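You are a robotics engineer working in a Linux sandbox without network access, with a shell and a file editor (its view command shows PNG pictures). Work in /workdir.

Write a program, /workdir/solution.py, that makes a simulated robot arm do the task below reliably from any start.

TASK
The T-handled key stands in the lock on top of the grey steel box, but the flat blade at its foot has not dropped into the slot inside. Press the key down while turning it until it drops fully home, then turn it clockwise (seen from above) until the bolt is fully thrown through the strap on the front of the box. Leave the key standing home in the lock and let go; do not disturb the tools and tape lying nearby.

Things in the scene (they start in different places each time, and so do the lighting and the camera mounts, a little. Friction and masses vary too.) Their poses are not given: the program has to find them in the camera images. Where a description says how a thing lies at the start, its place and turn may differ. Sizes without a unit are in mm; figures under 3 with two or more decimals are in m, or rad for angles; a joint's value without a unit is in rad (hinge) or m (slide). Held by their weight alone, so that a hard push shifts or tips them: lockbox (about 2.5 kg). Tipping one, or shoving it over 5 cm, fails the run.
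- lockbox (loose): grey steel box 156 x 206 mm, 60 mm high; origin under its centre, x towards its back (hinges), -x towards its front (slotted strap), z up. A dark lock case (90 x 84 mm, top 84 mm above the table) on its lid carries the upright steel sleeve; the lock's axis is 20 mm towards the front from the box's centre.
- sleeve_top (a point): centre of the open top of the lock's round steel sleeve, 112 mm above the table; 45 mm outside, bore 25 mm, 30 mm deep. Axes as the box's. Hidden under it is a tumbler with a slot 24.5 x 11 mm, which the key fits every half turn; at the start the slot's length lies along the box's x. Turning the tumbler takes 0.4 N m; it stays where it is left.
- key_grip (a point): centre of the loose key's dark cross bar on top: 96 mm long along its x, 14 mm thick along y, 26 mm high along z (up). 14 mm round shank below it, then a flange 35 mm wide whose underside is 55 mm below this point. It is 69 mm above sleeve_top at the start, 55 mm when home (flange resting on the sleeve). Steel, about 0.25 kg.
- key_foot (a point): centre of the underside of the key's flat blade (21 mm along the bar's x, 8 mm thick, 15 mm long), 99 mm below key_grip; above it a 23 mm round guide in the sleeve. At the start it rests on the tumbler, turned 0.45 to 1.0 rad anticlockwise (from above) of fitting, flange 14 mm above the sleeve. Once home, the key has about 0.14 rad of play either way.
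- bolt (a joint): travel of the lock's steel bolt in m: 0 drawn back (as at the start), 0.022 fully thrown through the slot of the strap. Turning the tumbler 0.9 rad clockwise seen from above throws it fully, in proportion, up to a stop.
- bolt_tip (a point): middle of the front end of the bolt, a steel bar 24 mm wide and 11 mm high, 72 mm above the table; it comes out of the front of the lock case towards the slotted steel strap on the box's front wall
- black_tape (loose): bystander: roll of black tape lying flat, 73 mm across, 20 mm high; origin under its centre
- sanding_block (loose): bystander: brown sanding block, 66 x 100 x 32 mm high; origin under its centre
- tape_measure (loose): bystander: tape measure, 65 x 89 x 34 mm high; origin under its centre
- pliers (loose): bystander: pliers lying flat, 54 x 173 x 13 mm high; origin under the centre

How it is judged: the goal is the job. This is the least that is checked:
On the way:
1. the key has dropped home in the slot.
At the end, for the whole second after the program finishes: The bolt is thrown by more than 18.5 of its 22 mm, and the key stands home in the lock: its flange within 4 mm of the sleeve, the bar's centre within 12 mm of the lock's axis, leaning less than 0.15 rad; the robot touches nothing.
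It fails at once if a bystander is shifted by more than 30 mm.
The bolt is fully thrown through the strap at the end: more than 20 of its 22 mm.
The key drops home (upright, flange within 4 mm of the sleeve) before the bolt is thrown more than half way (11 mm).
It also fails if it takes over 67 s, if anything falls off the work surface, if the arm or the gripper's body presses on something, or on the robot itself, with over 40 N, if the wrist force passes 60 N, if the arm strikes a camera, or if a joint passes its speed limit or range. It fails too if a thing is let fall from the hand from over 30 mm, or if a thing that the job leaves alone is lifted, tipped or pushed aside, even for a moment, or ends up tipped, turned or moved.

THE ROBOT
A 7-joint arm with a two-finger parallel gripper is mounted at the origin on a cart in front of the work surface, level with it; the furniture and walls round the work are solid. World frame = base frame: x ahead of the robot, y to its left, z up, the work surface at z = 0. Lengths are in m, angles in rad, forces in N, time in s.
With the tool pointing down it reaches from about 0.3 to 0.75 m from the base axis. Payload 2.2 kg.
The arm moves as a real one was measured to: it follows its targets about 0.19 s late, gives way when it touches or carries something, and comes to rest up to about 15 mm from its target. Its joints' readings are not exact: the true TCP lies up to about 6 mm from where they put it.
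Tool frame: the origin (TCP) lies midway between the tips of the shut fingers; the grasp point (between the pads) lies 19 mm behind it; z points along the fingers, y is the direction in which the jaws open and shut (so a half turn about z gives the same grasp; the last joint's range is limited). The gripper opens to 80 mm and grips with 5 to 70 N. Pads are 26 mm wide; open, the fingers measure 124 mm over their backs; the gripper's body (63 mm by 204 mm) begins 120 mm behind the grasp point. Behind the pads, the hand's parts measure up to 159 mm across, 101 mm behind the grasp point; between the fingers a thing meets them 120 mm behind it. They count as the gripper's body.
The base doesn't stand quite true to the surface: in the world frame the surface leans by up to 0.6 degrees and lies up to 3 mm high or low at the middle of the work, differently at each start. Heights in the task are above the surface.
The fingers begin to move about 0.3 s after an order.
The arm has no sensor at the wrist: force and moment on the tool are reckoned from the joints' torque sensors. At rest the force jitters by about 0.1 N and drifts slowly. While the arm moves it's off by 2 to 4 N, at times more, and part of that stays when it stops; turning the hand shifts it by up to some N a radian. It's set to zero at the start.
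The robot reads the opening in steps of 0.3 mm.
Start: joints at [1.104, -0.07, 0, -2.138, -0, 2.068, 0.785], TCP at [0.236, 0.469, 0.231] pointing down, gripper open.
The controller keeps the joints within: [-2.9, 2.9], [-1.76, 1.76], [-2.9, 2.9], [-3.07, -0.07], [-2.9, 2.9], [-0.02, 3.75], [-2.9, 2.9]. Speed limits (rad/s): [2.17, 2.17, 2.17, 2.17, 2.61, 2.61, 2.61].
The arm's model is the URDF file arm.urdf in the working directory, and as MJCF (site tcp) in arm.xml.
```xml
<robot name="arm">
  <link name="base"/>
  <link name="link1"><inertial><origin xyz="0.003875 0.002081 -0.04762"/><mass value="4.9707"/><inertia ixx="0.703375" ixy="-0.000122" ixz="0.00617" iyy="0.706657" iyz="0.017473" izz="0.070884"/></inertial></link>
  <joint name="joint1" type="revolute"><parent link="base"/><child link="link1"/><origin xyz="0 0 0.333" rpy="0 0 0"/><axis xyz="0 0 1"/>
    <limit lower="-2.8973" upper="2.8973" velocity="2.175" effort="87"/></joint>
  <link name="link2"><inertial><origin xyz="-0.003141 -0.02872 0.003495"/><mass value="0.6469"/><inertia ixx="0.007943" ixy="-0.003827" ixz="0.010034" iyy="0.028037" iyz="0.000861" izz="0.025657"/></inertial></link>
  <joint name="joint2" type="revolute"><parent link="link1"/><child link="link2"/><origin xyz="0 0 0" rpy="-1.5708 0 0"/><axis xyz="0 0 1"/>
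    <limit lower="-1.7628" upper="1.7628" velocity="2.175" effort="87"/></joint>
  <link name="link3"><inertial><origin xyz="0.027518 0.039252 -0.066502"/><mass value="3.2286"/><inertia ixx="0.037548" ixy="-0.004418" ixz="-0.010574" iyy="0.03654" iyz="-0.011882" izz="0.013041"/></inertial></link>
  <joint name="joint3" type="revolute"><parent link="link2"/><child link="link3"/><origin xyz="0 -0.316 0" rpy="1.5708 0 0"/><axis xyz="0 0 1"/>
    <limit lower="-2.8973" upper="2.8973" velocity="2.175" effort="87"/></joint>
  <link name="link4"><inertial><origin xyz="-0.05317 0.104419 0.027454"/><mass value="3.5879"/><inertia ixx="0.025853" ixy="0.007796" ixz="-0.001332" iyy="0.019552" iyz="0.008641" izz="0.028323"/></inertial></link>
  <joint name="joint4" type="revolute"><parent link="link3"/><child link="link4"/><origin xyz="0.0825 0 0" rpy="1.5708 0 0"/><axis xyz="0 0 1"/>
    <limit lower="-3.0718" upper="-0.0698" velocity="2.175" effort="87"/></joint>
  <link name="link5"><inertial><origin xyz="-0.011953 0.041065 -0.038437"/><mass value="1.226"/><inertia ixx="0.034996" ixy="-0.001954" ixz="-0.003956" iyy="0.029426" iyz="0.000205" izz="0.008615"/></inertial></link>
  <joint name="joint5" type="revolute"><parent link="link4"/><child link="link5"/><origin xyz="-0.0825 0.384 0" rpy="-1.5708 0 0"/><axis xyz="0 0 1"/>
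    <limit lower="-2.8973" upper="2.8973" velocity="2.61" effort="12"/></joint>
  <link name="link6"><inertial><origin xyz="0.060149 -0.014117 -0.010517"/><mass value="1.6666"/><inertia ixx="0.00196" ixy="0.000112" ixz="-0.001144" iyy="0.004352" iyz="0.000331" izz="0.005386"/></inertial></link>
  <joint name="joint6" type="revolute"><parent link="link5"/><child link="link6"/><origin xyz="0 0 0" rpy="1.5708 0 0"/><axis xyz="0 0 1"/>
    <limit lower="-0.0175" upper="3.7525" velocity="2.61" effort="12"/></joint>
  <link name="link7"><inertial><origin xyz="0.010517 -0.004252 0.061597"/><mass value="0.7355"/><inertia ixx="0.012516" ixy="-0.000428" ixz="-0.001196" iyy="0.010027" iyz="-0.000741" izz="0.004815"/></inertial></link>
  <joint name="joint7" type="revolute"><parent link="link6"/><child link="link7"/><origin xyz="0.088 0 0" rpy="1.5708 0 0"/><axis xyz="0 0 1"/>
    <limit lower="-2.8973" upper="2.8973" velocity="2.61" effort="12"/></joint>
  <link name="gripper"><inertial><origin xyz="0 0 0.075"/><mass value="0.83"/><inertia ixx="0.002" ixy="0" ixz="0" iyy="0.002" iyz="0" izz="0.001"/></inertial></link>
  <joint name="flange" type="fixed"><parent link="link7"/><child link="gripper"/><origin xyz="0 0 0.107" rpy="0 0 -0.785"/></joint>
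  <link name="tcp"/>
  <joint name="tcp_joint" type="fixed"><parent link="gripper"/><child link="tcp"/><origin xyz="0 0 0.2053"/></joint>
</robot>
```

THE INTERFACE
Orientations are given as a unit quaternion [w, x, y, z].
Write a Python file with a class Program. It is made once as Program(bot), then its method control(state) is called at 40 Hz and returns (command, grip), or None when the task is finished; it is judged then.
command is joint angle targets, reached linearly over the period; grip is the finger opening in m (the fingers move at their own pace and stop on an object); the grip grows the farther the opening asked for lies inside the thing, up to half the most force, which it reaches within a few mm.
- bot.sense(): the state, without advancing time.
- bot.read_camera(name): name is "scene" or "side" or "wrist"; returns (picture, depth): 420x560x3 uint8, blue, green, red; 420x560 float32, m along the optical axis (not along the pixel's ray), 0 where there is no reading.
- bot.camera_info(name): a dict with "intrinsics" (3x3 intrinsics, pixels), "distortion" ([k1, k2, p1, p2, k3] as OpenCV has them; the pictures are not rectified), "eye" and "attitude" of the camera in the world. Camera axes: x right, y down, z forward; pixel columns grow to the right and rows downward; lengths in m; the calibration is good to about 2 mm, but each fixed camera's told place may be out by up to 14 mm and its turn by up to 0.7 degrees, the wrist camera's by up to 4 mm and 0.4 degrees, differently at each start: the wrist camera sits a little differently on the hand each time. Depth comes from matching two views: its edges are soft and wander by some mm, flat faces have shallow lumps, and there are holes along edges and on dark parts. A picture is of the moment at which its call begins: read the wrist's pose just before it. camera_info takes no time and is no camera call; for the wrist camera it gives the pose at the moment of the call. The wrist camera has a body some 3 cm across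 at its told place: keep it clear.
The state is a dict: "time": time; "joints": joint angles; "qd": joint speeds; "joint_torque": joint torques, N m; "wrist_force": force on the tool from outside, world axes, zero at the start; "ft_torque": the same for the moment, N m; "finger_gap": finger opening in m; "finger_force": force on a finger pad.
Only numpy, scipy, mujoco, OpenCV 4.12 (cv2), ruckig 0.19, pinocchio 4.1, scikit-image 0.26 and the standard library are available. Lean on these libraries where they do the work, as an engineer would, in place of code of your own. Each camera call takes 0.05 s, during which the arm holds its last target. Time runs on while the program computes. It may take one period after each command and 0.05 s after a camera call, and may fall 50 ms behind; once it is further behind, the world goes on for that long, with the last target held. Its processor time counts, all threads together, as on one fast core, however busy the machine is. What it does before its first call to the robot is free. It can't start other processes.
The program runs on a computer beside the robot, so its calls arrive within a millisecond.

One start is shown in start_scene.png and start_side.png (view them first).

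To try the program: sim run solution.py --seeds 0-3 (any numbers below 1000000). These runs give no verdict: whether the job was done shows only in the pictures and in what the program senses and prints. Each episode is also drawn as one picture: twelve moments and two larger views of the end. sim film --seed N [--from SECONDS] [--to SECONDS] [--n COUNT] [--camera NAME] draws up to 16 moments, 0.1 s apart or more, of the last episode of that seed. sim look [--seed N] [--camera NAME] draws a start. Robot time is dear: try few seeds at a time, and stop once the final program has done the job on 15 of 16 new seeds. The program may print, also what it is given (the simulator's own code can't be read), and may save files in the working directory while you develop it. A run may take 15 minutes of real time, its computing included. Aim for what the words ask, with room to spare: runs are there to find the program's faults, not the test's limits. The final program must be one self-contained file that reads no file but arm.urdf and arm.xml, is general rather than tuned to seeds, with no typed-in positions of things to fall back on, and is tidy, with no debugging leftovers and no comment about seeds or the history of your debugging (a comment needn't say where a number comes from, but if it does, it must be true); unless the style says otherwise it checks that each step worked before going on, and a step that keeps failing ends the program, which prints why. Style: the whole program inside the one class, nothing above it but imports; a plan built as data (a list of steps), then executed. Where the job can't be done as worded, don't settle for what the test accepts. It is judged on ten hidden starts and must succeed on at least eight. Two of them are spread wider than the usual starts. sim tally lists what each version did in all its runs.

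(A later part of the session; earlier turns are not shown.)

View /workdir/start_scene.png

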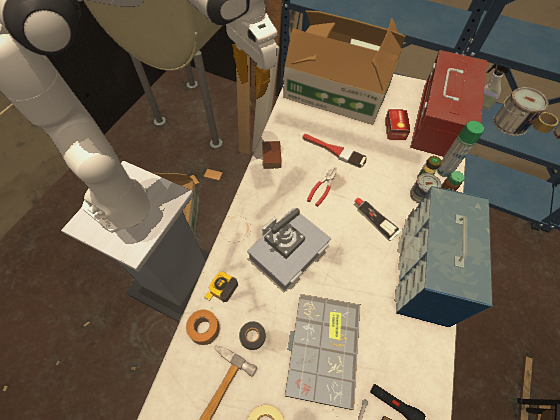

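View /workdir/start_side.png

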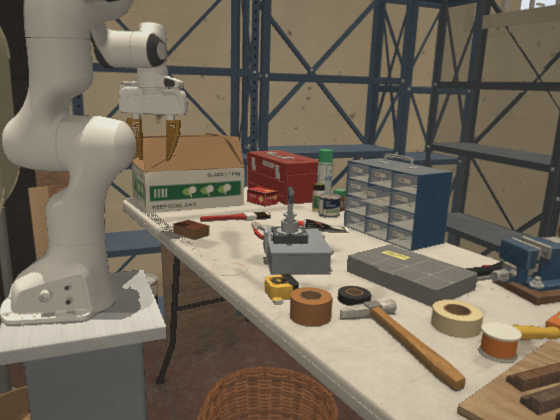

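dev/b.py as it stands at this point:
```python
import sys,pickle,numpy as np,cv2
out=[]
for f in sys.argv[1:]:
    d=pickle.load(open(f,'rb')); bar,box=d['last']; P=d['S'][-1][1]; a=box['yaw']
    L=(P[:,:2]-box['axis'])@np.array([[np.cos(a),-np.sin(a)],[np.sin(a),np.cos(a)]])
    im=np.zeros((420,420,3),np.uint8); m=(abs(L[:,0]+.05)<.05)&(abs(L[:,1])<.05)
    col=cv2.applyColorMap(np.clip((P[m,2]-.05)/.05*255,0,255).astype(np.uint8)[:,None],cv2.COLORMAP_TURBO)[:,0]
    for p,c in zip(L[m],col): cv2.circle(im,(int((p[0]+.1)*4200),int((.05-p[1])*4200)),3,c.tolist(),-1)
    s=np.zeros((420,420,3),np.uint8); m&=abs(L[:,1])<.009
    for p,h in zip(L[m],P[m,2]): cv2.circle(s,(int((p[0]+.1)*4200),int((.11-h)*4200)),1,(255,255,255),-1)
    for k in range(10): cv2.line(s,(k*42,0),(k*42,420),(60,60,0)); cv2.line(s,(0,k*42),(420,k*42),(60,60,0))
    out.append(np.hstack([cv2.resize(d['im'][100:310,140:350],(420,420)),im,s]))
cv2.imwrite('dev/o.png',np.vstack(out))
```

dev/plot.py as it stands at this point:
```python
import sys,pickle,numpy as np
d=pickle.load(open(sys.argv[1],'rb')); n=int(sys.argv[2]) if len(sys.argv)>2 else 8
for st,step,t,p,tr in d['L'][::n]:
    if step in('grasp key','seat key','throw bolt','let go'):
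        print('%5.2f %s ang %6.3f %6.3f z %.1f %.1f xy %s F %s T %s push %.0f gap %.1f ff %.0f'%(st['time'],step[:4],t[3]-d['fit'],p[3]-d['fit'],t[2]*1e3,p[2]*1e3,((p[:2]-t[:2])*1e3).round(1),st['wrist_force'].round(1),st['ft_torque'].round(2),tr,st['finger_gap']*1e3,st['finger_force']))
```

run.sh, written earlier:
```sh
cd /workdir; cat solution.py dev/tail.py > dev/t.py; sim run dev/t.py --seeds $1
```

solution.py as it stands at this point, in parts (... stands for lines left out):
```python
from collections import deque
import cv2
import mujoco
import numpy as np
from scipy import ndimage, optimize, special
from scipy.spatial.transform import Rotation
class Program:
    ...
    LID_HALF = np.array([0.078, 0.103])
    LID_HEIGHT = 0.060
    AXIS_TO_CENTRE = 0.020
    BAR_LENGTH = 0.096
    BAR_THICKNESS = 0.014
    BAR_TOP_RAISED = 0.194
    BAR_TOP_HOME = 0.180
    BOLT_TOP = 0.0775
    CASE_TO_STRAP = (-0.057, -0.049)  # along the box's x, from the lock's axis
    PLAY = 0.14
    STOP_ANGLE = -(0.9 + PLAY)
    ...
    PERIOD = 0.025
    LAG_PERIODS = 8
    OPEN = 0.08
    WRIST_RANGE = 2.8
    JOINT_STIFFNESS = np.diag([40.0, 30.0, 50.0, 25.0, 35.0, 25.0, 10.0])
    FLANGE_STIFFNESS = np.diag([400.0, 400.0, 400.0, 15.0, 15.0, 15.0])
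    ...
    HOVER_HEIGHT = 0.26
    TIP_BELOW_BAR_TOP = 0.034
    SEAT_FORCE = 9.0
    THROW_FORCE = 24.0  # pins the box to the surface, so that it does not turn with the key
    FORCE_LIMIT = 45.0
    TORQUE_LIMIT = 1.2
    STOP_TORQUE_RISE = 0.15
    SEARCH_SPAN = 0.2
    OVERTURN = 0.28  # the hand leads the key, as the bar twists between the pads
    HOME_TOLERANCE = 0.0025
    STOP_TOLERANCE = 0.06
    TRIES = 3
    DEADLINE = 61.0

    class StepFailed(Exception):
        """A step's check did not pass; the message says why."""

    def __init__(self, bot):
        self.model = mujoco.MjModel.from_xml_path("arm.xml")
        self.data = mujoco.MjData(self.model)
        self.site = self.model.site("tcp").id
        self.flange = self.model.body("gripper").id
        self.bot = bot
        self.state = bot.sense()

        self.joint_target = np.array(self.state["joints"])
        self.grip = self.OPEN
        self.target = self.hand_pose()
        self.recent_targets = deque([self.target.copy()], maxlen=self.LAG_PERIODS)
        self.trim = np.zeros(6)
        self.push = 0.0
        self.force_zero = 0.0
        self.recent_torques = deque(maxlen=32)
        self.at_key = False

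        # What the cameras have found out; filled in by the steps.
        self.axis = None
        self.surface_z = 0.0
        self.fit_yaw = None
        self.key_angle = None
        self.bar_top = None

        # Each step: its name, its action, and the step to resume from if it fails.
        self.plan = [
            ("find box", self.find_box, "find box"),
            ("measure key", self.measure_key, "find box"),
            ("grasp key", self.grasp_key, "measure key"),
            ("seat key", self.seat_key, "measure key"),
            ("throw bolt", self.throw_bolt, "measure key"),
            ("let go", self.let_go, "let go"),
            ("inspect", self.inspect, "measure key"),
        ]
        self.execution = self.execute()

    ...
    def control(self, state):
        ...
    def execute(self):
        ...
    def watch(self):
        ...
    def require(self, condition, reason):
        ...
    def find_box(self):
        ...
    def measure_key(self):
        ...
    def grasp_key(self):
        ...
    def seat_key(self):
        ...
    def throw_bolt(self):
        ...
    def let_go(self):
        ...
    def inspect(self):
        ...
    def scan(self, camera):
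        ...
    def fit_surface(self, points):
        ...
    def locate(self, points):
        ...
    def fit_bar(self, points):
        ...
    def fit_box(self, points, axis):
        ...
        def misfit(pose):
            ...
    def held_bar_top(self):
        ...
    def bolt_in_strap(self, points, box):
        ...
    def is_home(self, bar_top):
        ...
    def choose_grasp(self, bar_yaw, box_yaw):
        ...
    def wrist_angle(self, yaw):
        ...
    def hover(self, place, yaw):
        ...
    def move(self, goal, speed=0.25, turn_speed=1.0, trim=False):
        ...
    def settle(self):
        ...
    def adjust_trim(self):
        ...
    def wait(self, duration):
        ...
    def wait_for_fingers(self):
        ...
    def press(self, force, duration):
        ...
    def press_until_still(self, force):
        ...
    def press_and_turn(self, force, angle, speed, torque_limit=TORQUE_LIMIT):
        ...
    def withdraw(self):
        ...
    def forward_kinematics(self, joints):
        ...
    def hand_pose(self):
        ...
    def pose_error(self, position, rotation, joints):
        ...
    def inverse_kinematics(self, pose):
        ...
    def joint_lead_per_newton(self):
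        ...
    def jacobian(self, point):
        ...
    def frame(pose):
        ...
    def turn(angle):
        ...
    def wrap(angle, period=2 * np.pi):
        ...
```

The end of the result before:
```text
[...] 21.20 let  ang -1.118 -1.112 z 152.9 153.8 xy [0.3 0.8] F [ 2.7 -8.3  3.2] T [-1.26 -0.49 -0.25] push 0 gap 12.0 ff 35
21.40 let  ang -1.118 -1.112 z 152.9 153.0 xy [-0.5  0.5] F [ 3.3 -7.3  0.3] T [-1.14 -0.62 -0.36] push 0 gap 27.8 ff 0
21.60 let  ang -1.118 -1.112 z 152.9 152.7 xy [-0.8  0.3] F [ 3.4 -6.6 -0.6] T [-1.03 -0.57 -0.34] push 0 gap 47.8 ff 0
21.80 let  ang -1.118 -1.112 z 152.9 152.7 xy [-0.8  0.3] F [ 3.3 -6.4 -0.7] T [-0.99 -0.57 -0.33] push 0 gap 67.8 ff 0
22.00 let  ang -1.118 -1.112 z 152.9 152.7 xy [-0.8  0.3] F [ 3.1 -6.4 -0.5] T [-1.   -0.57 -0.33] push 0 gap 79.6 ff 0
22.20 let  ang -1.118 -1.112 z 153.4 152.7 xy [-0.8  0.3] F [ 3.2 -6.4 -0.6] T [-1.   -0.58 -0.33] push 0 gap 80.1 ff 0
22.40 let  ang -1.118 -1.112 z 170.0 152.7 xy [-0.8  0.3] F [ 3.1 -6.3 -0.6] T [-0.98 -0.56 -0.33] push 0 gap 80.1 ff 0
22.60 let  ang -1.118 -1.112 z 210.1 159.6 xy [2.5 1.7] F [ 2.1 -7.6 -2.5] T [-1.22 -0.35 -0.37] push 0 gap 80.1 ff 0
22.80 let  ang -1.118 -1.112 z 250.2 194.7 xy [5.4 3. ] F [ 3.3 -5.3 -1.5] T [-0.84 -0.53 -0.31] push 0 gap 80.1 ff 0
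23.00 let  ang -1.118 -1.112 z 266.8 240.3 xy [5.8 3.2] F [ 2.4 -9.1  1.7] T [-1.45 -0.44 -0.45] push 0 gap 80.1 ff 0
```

```bash
cd /workdir; sed -i 's/STOP_TOLERANCE = 0.06/STOP_TOLERANCE = 0.045/' solution.py; mkdir -p dev/old; mv dev/log_* dev/old; sh dev/run.sh 3-8 | grep -v -e 'drawn' -e '^    [0-9.]* \(find\|measure\|grasp\|let\)'
cat > dev/tq.py <<'E'
import sys,pickle,numpy as np,cv2
im=np.full((220*len(sys.argv[1:]),1300,3),255,np.uint8)
for k,f in enumerate(sys.argv[1:]):
    d=pickle.load(open(f,'rb')); L=[l for l in d['L'] if l[1] in('throw bolt',)]
    a=np.array([l[3][3]-d['fit'] for l in L]); T=np.array([l[0]['ft_torque'][2] for l in L]); T-=T[0]
    for g in np.arange(0,1.3,.1): cv2.line(im,(int(g*1000),k*220),(int(g*1000),k*220+215),(220,220,220))
    for g in (0,.2,.4,.6,.8): cv2.line(im,(0,int(k*220+200-g*230)),(1300,int(k*220+200-g*230)),(220,220,220))
    cv2.polylines(im,[np.c_[-a*1000,k*220+200-T*230].astype(np.int32)],False,(0,0,200))
    A=[l for l in d['L'] if l[1] in('seat key','throw bolt')]
    print(f,'end hand %.3f'%a[-1],'z slip %.1f'%((L[0][3][2]-L[-1][3][2])*1e3),'xy max %.1f'%max(np.linalg.norm(l[3][:2]-l[2][:2])*1e3 for l in A),'q7',np.round([min(l[0]['joints'][6] for l in d['L']),max(l[0]['joints'][6] for l in d['L'])],2))
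cv2.imwrite('dev/o2.png',im)
E
python3 dev/tq.py dev/log_*; python3 dev/b.py dev/log_*
```

View /workdir/dev/o2.png

View /workdir/dev/o.png

```text
seed 3: ran (28.8 s)
  peaks (forces smoothed over 0.04 s; joint_speed as a share of its limit): {'wrist_N': 25.11, 'joint_speed': 0.72}
  printed:
       bar [525.1 104.9] top 192.6 len 89 ang -1.534 box [524.6 110.9] yaw 0.283 m 0.91
       bar [527.8 107.5] top 193.9 len 89 ang 1.559 box [531.9 108.5] yaw 0.302 m 0.95
       bar [528.6 105.1] top 194.1 len 92 ang 1.556 box [531.8 105.9] yaw 0.314 m 0.97
    11.6 seat key
       held top 180.0
    16.5 throw bolt
    26.3 inspect
       bar [530.6 104.8] top 180.2 len 91 ang -1.037 box [533.3 107.2] yaw 0.301 m 0.97
    Done: the key is home and the bolt is thrown.
    dev/log_527_106.pkl
seed 4: ran (25.57 s)
  peaks (forces smoothed over 0.04 s; joint_speed as a share of its limit): {'wrist_N': 26.23, 'joint_speed': 0.82}
  printed:
       bar [492.8 165.6] top 194.2 len 88 ang 1.344 box [489.9 173.1] yaw -0.314 m 0.88
       bar [507.3 165.8] top 194.5 len 86 ang 1.288 box [511.4 166.7] yaw -0.299 m 0.94
       bar [509.8 169.8] top 194.6 len 91 ang 1.291 box [510.3 169.3] yaw -0.303 m 0.96
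    9.1 seat key
       held top 180.6
    13.5 throw bolt
    23.1 inspect
       bar [510.3 165.2] top 180.5 len 91 ang -1.030 box [512.4 166.6] yaw -0.303 m 0.97
    Done: the key is home and the bolt is thrown.
    dev/log_509_166.pkl
seed 5: ran (25.05 s)
  peaks (forces smoothed over 0.04 s; joint_speed as a share of its limit): {'wrist_N': 24.85, 'joint_speed': 0.83}
  printed:
       bar [515.1 121.5] top 193.4 len 84 ang 1.101 box [516.  128.8] yaw -0.302 m 0.89
       bar [515.6 125.8] top 194.3 len 82 ang 1.058 box [520.8 128.9] yaw -0.284 m 0.96
       bar [524.3 129. ] top 194.5 len 91 ang 1.073 box [527.3 129.6] yaw -0.289 m 0.96
    9.0 seat key
       held top 180.5
    12.9 throw bolt
    22.6 inspect
       bar [521.5 122.6] top 180.5 len 92 ang -1.049 box [523.7 123.8] yaw -0.290 m 0.97
    Done: the key is home and the bolt is thrown.
    dev/log_521_124.pkl
seed 6: ran (38.73 s)
  peaks (forces smoothed over 0.04 s; joint_speed as a share of its limit): {'wrist_N': 26.15, 'joint_speed': 0.7}
  printed:
       bar [445.5 219.9] top 192.7 len 87 ang 1.546 box [441.9 230.1] yaw -0.085 m 0.85
       bar [446.6 219.5] top 195.0 len 90 ang 1.541 box [448.6 220.7] yaw -0.070 m 0.95
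       bar [448.  220.7] top 195.1 len 92 ang 1.545 box [448.2 220.9] yaw -0.082 m 0.96
    8.8 seat key
       held top 181.0
    13.7 throw bolt
    Step 'throw bolt' failed: the key stuck 0.76 rad short of the stop.
       bar [447.7 220. ] top 181.1 len 91 ang -0.218 box [449.8 220.4] yaw -0.077 m 0.96
       bar [447.6 220.3] top 181.1 len 90 ang -0.221 box [448.8 220.6] yaw -0.070 m 0.96
    27.8 seat key
    27.8 throw bolt
    36.2 inspect
       bar [448.5 219.8] top 181.1 len 91 ang -1.005 box [448.6 220.5] yaw -0.072 m 0.97
    Done: the key is home and the bolt is thrown.
    dev/log_447_220.pkl
seed 7: ran (26.12 s)
  peaks (forces smoothed over 0.04 s; joint_speed as a share of its limit): {'wrist_N': 26.42, 'joint_speed': 0.7}
  printed:
       bar [525.8  71.8] top 193.3 len 83 ang 1.372 box [521.2  80.3] yaw 0.588 m 0.92
       bar [535.9  66.9] top 194.4 len 90 ang 1.391 box [538.5  68.4] yaw 0.617 m 0.96
       bar [534.8  65.8] top 194.5 len 92 ang 1.403 box [538.1  66.3] yaw 0.615 m 0.95
    9.2 seat key
       held top 180.4
    13.8 throw bolt
    23.6 inspect
       bar [538.8  65.7] top 180.5 len 89 ang -1.033 box [539.5  68.6] yaw 0.615 m 0.97
    Done: the key is home and the bolt is thrown.
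    dev/log_535_66.pkl
seed 8: ran (25.0 s)
  peaks (forces smoothed over 0.04 s; joint_speed as a share of its limit): {'wrist_N': 24.12, 'joint_speed': 0.7}
  printed:
       bar [452.2 173.2] top 193.7 len 88 ang 1.248 box [450.1 179.7] yaw 0.689 m 0.90
       bar [443.4 178.6] top 194.1 len 90 ang 1.261 box [445.1 179.1] yaw 0.696 m 0.96
       bar [442.6 178.1] top 194.2 len 92 ang 1.263 box [444.4 177.7] yaw 0.691 m 0.95
    8.7 seat key
       held top 180.3
    13.0 throw bolt
    22.5 inspect
       bar [445.3 179.1] top 180.3 len 92 ang -1.039 box [445.6 179.8] yaw 0.693 m 0.97
    Done: the key is home and the bolt is thrown.
    dev/log_443_178.pkl
6 run
dev/log_443_178.pkl end hand -1.164 z slip 0.7 xy max 1.5 q7 [-0.79  1.65]
dev/log_447_220.pkl end hand -1.128 z slip 0.8 xy max 7.3 q7 [-1.61  1.77]
dev/log_509_166.pkl end hand -4.328 z slip 0.6 xy max 2.7 q7 [-1.91  2.6 ]
dev/log_521_124.pkl end hand -4.331 z slip 0.7 xy max 3.7 q7 [-1.77  2.51]
dev/log_527_106.pkl end hand -1.173 z slip 0.7 xy max 1.8 q7 [-0.89  2.22]
dev/log_535_66.pkl end hand -1.187 z slip 0.7 xy max 1.8 q7 [-1.11  1.49]
```

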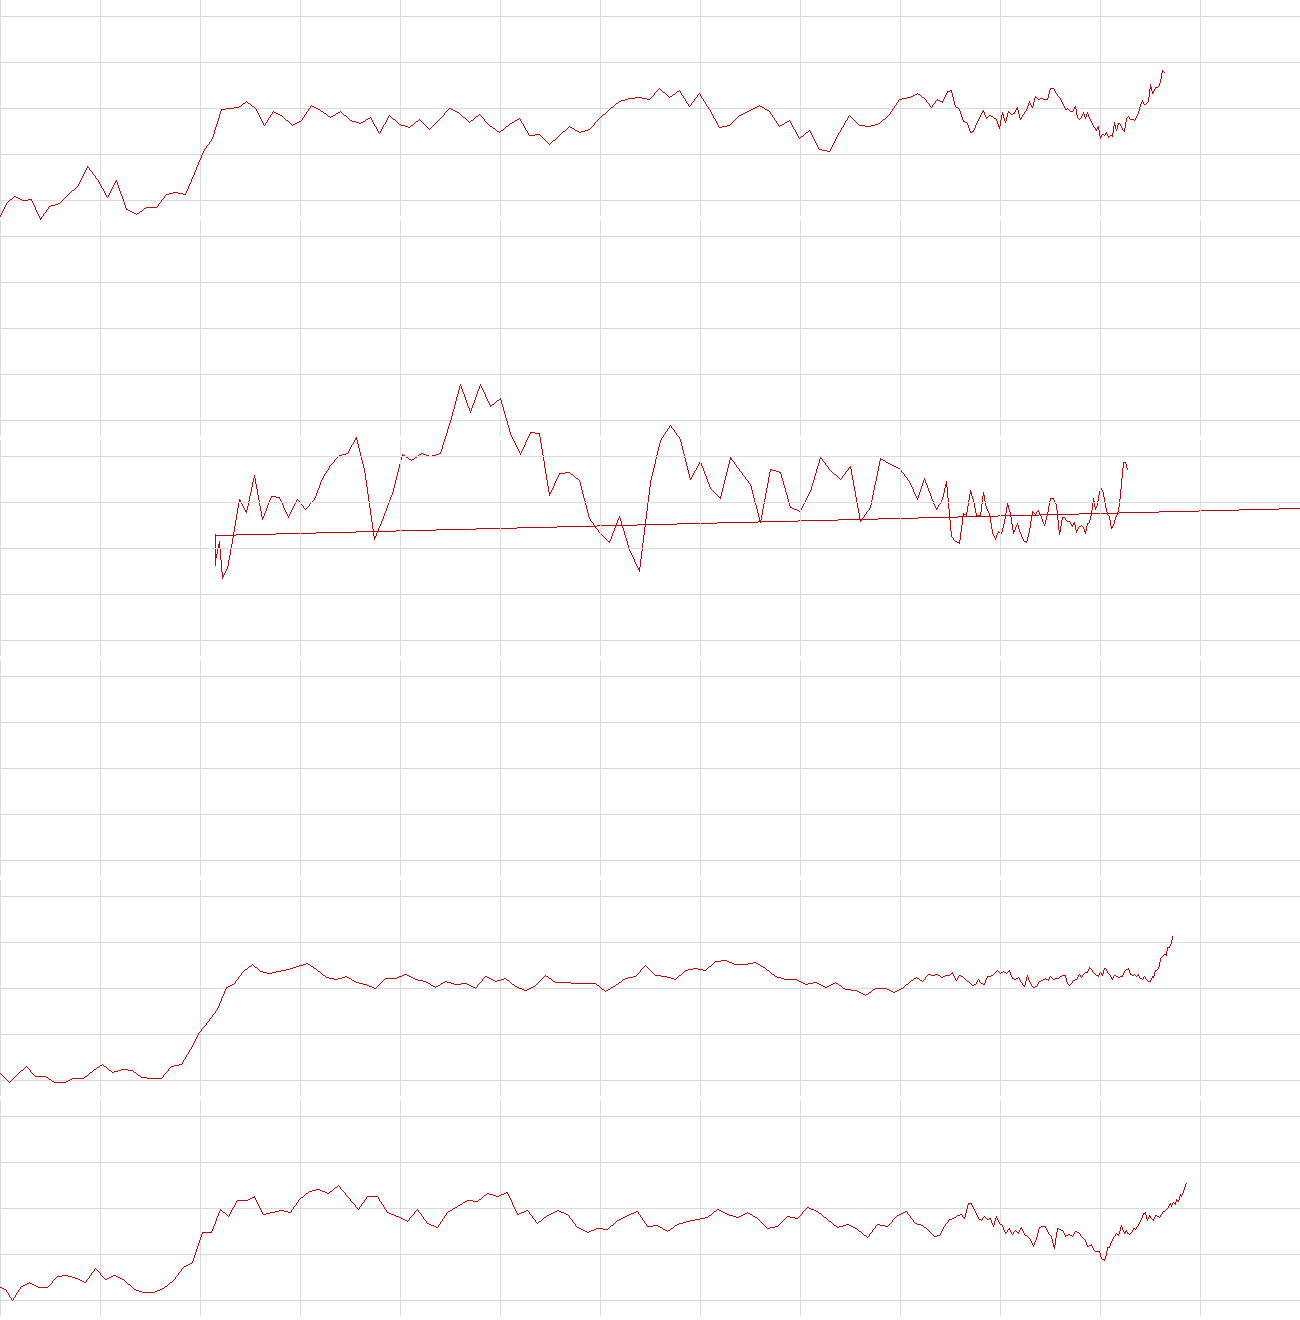

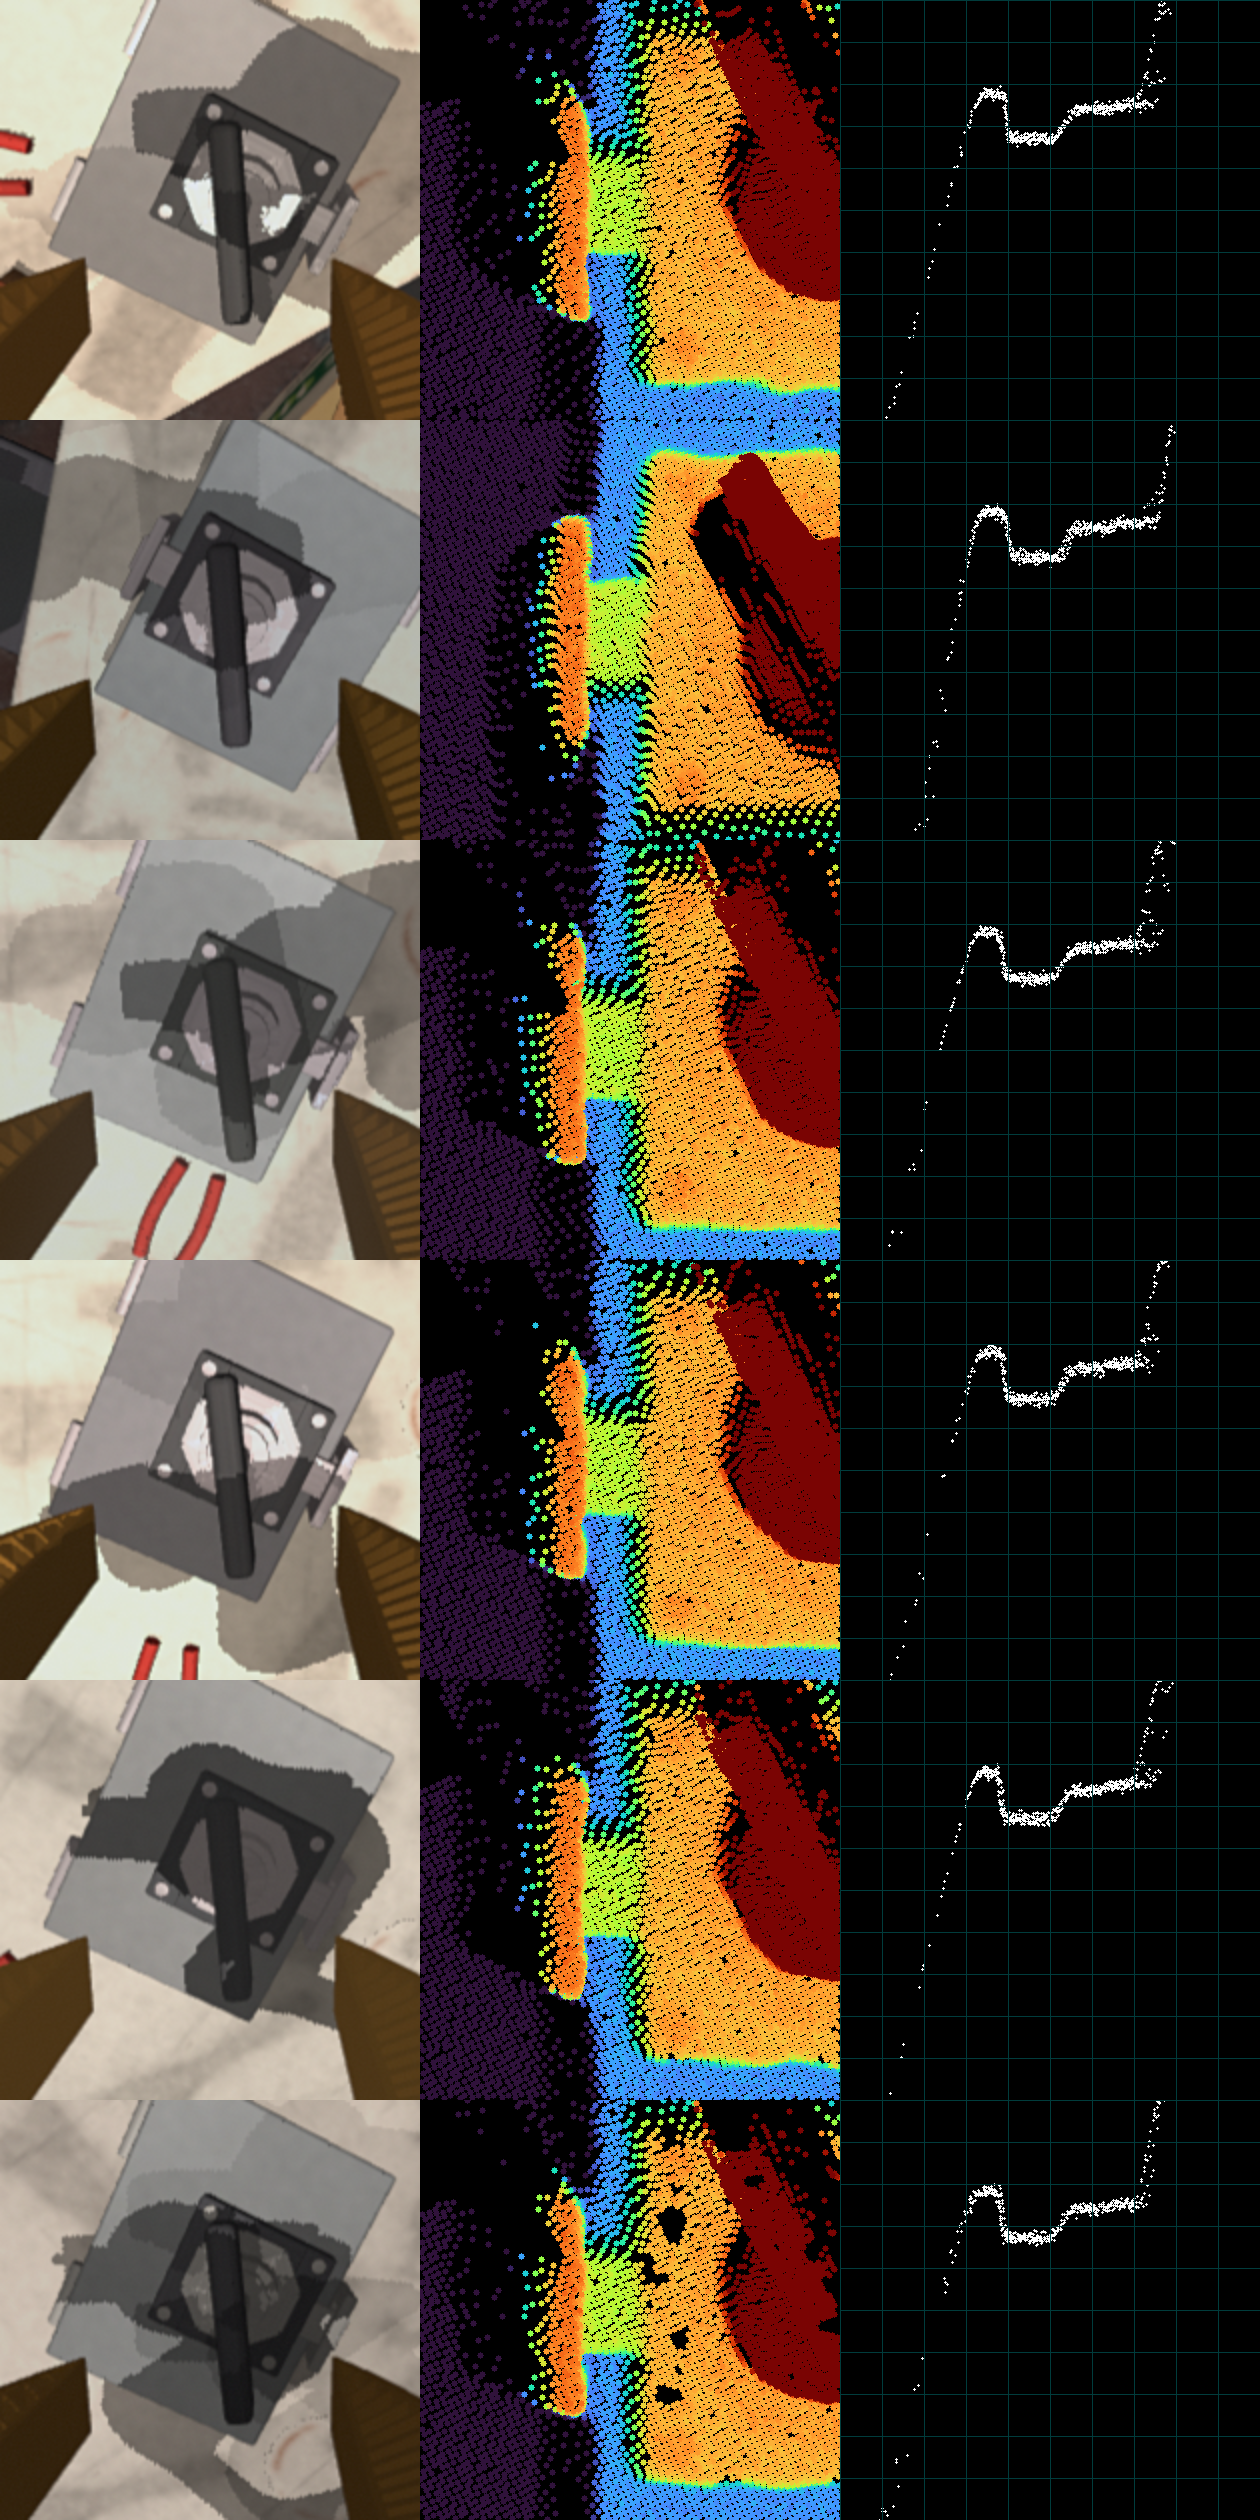

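```bash
cd /workdir; python3 dev/plot.py dev/log_447_220.pkl 8 | sed -n '10,70p'
cat > dev/lag.py <<'E'
import sys,pickle,numpy as np,cv2
im=np.full((200*len(sys.argv[1:]),1400,3),255,np.uint8)
for k,f in enumerate(sys.argv[1:]):
    d=pickle.load(open(f,'rb')); L=[l for l in d['L'] if l[1] in('throw bolt','let go')]
    i=[j for j,l in enumerate(L) if l[1]=='throw bolt'][-1]; L=L[max(0,i-230):i+10]
    g=np.array([l[3][3]-l[2][3] for l in L]); a=np.array([l[3][3]-d['fit'] for l in L]); a=(a+2)%np.pi-2
    for y in np.arange(0,.16,.02): cv2.line(im,(0,int(k*200+195-y*1200)),(1400,int(k*200+195-y*1200)),(220,220,220))
    cv2.polylines(im,[np.c_[-a*1100,k*200+195-g*1200].astype(np.int32)],False,(0,0,200))
    print(f,(g[-110:-9:5]*1e3).round(1))
cv2.imwrite('dev/o2.png',im)
E
python3 dev/lag.py dev/log_*
```

View /workdir/dev/o2.png

```text
 6.75 gras ang -1.605 -1.606 z 168.4 169.0 xy [-0.  0.] F [-1.5  0.5  0.1] T [-0.03  0.16 -0.15] push 0 gap 80.1 ff 0
 6.95 gras ang -1.605 -1.606 z 168.4 168.7 xy [0.3 0.2] F [-1.4  0.9  0.2] T [ 0.08  0.14 -0.05] push 0 gap 80.1 ff 0
 7.15 gras ang -1.605 -1.606 z 168.4 168.7 xy [0.5 0.3] F [-1.9  0.7  0.4] T [ 0.02  0.22 -0.17] push 0 gap 80.1 ff 0
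 7.35 gras ang -1.605 -1.606 z 168.4 168.8 xy [0.5 0.4] F [-2.1  0.7  0.5] T [ 0.    0.2  -0.14] push 0 gap 80.1 ff 0
 7.55 gras ang -1.605 -1.606 z 168.4 168.7 xy [0.5 0.4] F [-1.8  0.6  0.5] T [-0.01  0.18 -0.15] push 0 gap 71.6 ff 0
 7.75 gras ang -1.605 -1.606 z 168.4 168.7 xy [0.5 0.4] F [-1.8  0.6  0.6] T [-0.01  0.18 -0.13] push 0 gap 51.8 ff 0
 7.95 gras ang -1.605 -1.606 z 168.4 168.8 xy [0.5 0.4] F [-1.9  0.6  0.8] T [-0.01  0.17 -0.15] push 0 gap 31.8 ff 0
 8.15 gras ang -1.605 -1.606 z 168.4 168.8 xy [0.5 0.4] F [-1.9  0.7  0.7] T [-0.02  0.18 -0.16] push 0 gap 22.2 ff 0
 8.35 gras ang -1.605 -1.606 z 168.4 168.7 xy [0.5 0.4] F [-1.9  0.6  0.6] T [-0.01  0.17 -0.14] push 0 gap 21.9 ff 0
 8.55 gras ang -1.605 -1.606 z 168.4 168.8 xy [0.5 0.4] F [-1.9  0.6  0.5] T [-0.    0.17 -0.14] push 0 gap 21.9 ff 0
 8.75 gras ang -1.605 -1.605 z 168.4 168.7 xy [0.5 0.4] F [-1.9  0.5  1.8] T [-0.12  0.18 -0.12] push 0 gap 12.0 ff 35
 8.95 seat ang -1.605 -1.605 z 168.4 168.7 xy [0.5 0.4] F [-1.8  0.9  2.1] T [-0.1   0.14 -0.12] push 2 gap 12.0 ff 35
 9.15 seat ang -1.605 -1.605 z 168.4 168.6 xy [0.4 0.4] F [-1.6  0.7  4.4] T [-0.06  0.08 -0.1 ] push 5 gap 12.0 ff 35
 9.35 seat ang -1.605 -1.605 z 168.4 168.5 xy [0.3 0.3] F [-1.2  0.1  6. ] T [-0.13  0.05 -0.16] push 6 gap 12.0 ff 35
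 9.55 seat ang -1.680 -1.605 z 168.4 168.4 xy [0.3 0.3] F [-1.2  0.   7.4] T [-0.18 -0.01 -0.15] push 7 gap 12.0 ff 35
 9.75 seat ang -1.780 -1.655 z 168.4 168.4 xy [0.2 0.3] F [-1.2 -0.5  7.7] T [-0.16  0.08 -0.18] push 8 gap 12.0 ff 35
 9.95 seat ang -1.880 -1.747 z 168.3 168.3 xy [0.2 0.3] F [-1.6  0.7  8.1] T [ 0.05  0.2  -0.15] push 8 gap 12.0 ff 35
10.15 seat ang -1.980 -1.845 z 168.3 168.3 xy [0.1 0.3] F [-1.6 -0.  10.5] T [-0.37  0.06 -0.26] push 8 gap 12.0 ff 35
10.35 seat ang -2.080 -1.945 z 168.3 168.3 xy [0.1 0.3] F [-2.  -0.4  9.5] T [-0.31  0.19 -0.33] push 8 gap 12.0 ff 35
10.55 seat ang -2.180 -2.045 z 168.3 168.3 xy [0.1 0.3] F [-0.8 -0.1  9.4] T [-0.22  0.06 -0.13] push 8 gap 12.0 ff 35
10.75 seat ang -2.280 -2.145 z 168.3 168.3 xy [0.1 0.3] F [-2.2 -0.5  9.4] T [-0.27  0.28 -0.4 ] push 8 gap 12.0 ff 35
10.95 seat ang -2.380 -2.245 z 168.3 168.3 xy [0.1 0.2] F [-1.8 -1.   8.1] T [-0.14  0.29 -0.35] push 9 gap 12.0 ff 35
11.15 seat ang -2.480 -2.345 z 168.2 168.2 xy [0.1 0.2] F [ 0.7 -0.2  8.7] T [-0.07 -0.09  0.12] push 9 gap 12.0 ff 35
11.35 seat ang -2.580 -2.445 z 168.2 168.2 xy [0.  0.2] F [ 0.6 -1.8 10. ] T [-0.53 -0.06  0.13] push 9 gap 12.0 ff 35
11.55 seat ang -2.680 -2.545 z 168.2 168.2 xy [0.  0.2] F [ 0.6 -1.   8.5] T [-0.13 -0.08  0.13] push 9 gap 12.0 ff 35
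11.75 seat ang -2.780 -2.645 z 168.1 168.1 xy [-0.1  0.1] F [ 0.8 -1.1  9.9] T [-0.36 -0.06  0.17] push 9 gap 12.0 ff 35
11.95 seat ang -2.880 -2.745 z 167.9 167.9 xy [-0.2  0.1] F [ 1.  -1.9  7.9] T [-0.21 -0.18  0.21] push 9 gap 12.0 ff 35
12.15 seat ang -2.961 -2.845 z 167.6 167.6 xy [-0.4 -0. ] F [ 1.  -2.5  7.7] T [-0.32 -0.23  0.21] push 9 gap 12.0 ff 35
12.35 seat ang -3.001 -2.923 z 167.3 167.3 xy [-0.3  0. ] F [ 1.5 -4.6 11.4] T [-1.3  -0.13  0.4 ] push 9 gap 12.0 ff 35
12.55 seat ang -3.041 -2.970 z 167.1 167.1 xy [-0.2  0. ] F [ 3.5 -4.1 10.2] T [-1.08 -0.45  0.71] push 9 gap 12.0 ff 35
12.75 seat ang -3.081 -3.012 z 164.0 157.8 xy [-1.9 -0.5] F [ 3.8 -1.2 -1.3] T [ 0.38 -1.13  0.51] push 12 gap 12.0 ff 35
12.95 seat ang -3.121 -3.051 z 160.0 154.3 xy [-0.7  0.2] F [ 0.5 -1.4  9.3] T [0.   0.03 0.4 ] push 12 gap 12.0 ff 35
13.15 seat ang -3.151 -3.091 z 156.0 154.3 xy [-0.7  0.1] F [ 1.1 -2.1 10.3] T [-0.06 -0.14  0.53] push 12 gap 12.0 ff 35
13.35 seat ang -3.151 -3.118 z 154.2 154.2 xy [-0.7  0.1] F [ 0.8 -3.7 12.6] T [-0.4   0.01  0.7 ] push 11 gap 12.0 ff 35
13.55 seat ang -3.151 -3.123 z 154.2 154.2 xy [-0.7  0.2] F [ 0.4 -4.1 12. ] T [-0.42  0.05  0.72] push 10 gap 12.0 ff 35
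13.80 thro ang -3.151 -3.124 z 154.2 154.2 xy [-0.6  0.2] F [ 0.1 -4.5 12.2] T [-0.56  0.19  0.73] push 10 gap 12.0 ff 35
14.00 thro ang -3.151 -3.124 z 154.2 154.2 xy [-0.7  0.1] F [ 0.3 -4.2 13.8] T [-0.47  0.12  0.73] push 15 gap 12.0 ff 35
14.20 thro ang -3.151 -3.124 z 154.0 154.0 xy [-0.9  0.1] F [ 0.9 -3.7 17.5] T [-0.35 -0.    0.73] push 18 gap 12.0 ff 35
14.40 thro ang -3.151 -3.125 z 153.9 153.9 xy [-0.9  0. ] F [ 1.  -3.6 20. ] T [-0.33 -0.01  0.7 ] push 20 gap 12.0 ff 35
14.60 thro ang -3.151 -3.125 z 153.8 153.8 xy [-1.  0.] F [ 0.7 -3.4 21.7] T [-0.34  0.02  0.66] push 22 gap 12.0 ff 35
14.80 thro ang -3.151 -3.125 z 153.8 153.8 xy [-1.  0.] F [ 0.9 -3.6 23. ] T [-0.37  0.02  0.7 ] push 22 gap 12.0 ff 35
15.00 thro ang -3.171 -3.125 z 153.7 153.7 xy [-1.  0.] F [ 0.8 -3.4 23.6] T [-0.38  0.04  0.68] push 23 gap 12.0 ff 35
15.20 thro ang -3.251 -3.149 z 153.7 153.7 xy [-1. -0.] F [ 1.4 -3.4 24.9] T [-0.61  0.09  0.71] push 23 gap 12.0 ff 35
15.40 thro ang -3.331 -3.218 z 153.7 153.7 xy [-0.9  0. ] F [ 2.  -2.6 24. ] T [-0.34 -0.11  0.65] push 23 gap 12.0 ff 35
15.60 thro ang -3.411 -3.296 z 153.7 153.7 xy [-0.8  0.1] F [ 0.5 -3.1 23.3] T [-0.25  0.02  0.6 ] push 23 gap 12.0 ff 35
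15.80 thro ang -3.491 -3.370 z 153.7 153.7 xy [-0.7  0.1] F [ 1.7 -2.3 22.8] T [-0.05 -0.25  0.93] push 23 gap 12.3 ff 35
16.00 thro ang -3.550 -3.441 z 153.7 153.7 xy [-0.7  0.1] F [ 1.9 -4.5 23.4] T [-0.39 -0.27  1.4 ] push 24 gap 12.3 ff 35
16.20 thro ang -3.479 -3.489 z 153.7 153.7 xy [-0.7  0.1] F [ 0.1 -3.8 25.4] T [-0.43  0.28  1.18] push 24 gap 12.3 ff 35
16.40 thro ang -3.375 -3.457 z 153.7 153.6 xy [-0.7  0.2] F [ 1.  -4.2 24.5] T [-0.48 -0.04  0.88] push 24 gap 12.0 ff 35
16.60 thro ang -3.362 -3.390 z 153.7 153.6 xy [-0.7  0.2] F [ 1.6 -2.8 23.4] T [-0.22 -0.29  0.51] push 22 gap 12.0 ff 35
16.80 thro ang -3.362 -3.369 z 153.7 153.8 xy [-0.5  0.3] F [ 0.9 -5.3 20.9] T [-0.72 -0.01  0.85] push 13 gap 12.0 ff 35
17.00 thro ang -3.362 -3.365 z 153.7 154.1 xy [-0.3  0.4] F [ 0.8 -4.9 12.6] T [-0.61 -0.05  0.79] push 5 gap 12.0 ff 35
17.20 thro ang -3.362 -3.363 z 153.7 154.5 xy [-0.   0.5] F [ 0.8 -4.6  4.5] T [-0.55 -0.07  0.78] push 0 gap 12.0 ff 35
17.40 thro ang -3.362 -3.362 z 153.7 154.5 xy [0.  0.6] F [ 0.6 -4.3  3.4] T [-0.51 -0.04  0.71] push 0 gap 12.0 ff 35
17.60 thro ang -3.362 -3.362 z 153.7 154.2 xy [-0.4  0.4] F [ 0.7 -3.5 -1.3] T [-0.26 -0.31  0.58] push 0 gap 22.7 ff 0
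17.80 thro ang -3.362 -3.362 z 153.7 153.7 xy [-0.8  0.2] F [ 0.9 -3.6 -1. ] T [-0.33 -0.29  0.6 ] push 0 gap 42.7 ff 0
18.00 thro ang -3.362 -3.362 z 153.7 153.7 xy [-0.8  0.1] F [ 0.7 -3.5 -1.2] T [-0.3  -0.29  0.59] push 0 gap 62.5 ff 0
18.20 thro ang -3.362 -3.362 z 153.7 153.7 xy [-0.8  0.1] F [ 0.7 -3.3 -1.1] T [-0.3  -0.28  0.58] push 0 gap 79.0 ff 0
18.40 thro ang -3.362 -3.362 z 153.7 153.7 xy [-0.8  0.1] F [ 0.7 -3.4 -0.9] T [-0.3  -0.25  0.58] push 0 gap 80.1 ff 0
18.60 thro ang -3.362 -3.362 z 164.6 153.7 xy [-0.8  0.2] F [ 0.7 -3.3 -1.2] T [-0.31 -0.27  0.57] push 0 gap 80.1 ff 0
18.80 thro ang -3.362 -3.362 z 201.9 157.1 xy [1.3 1.2] F [-0.2 -4.3 -0.9] T [-0.58  0.05  0.63] push 0 gap 80.1 ff 0
dev/log_443_178.pkl [132.2 118.2  88.1  76.3  72.4  71.1  70.6  70.5  70.4  70.4  65.4  62.8
  62.   61.7  61.6  61.6  61.6  61.6  61.6  62.3  63.7]
dev/log_447_220.pkl [128.3 128.2 128.1 128.1 128.1 106.1  80.   70.8  67.7  66.7  66.3  66.2
  66.2  66.2  60.4  58.4  57.7  57.4  57.4  57.3  57.3]
dev/log_509_166.pkl [108.4  80.4  57.9  50.3  47.7  46.9  46.5  46.4  46.4  44.4  39.9  38.4
  37.8  37.6  37.6  37.6  37.6  38.6  40.1  41.8  43.5]
dev/log_521_124.pkl [96.4 66.3 54.5 50.5 49.2 48.8 48.6 48.6 48.6 43.6 41.  40.2 40.  39.9
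 39.9 39.9 39.9 41.1 42.7 44.3 46.1]
dev/log_527_106.pkl [82.1 74.4 71.9 71.1 70.8 70.7 70.7 68.7 64.2 62.6 62.1 61.9 61.8 61.8
 61.8 61.8 61.8 61.7 62.1 63.5 65.1]
dev/log_535_66.pkl [78.4 73.5 71.9 71.3 71.1 71.1 71.1 67.  63.7 62.7 62.3 62.2 62.2 62.2
 62.2 62.2 62.2 62.7 64.2 65.8 67.5]
```

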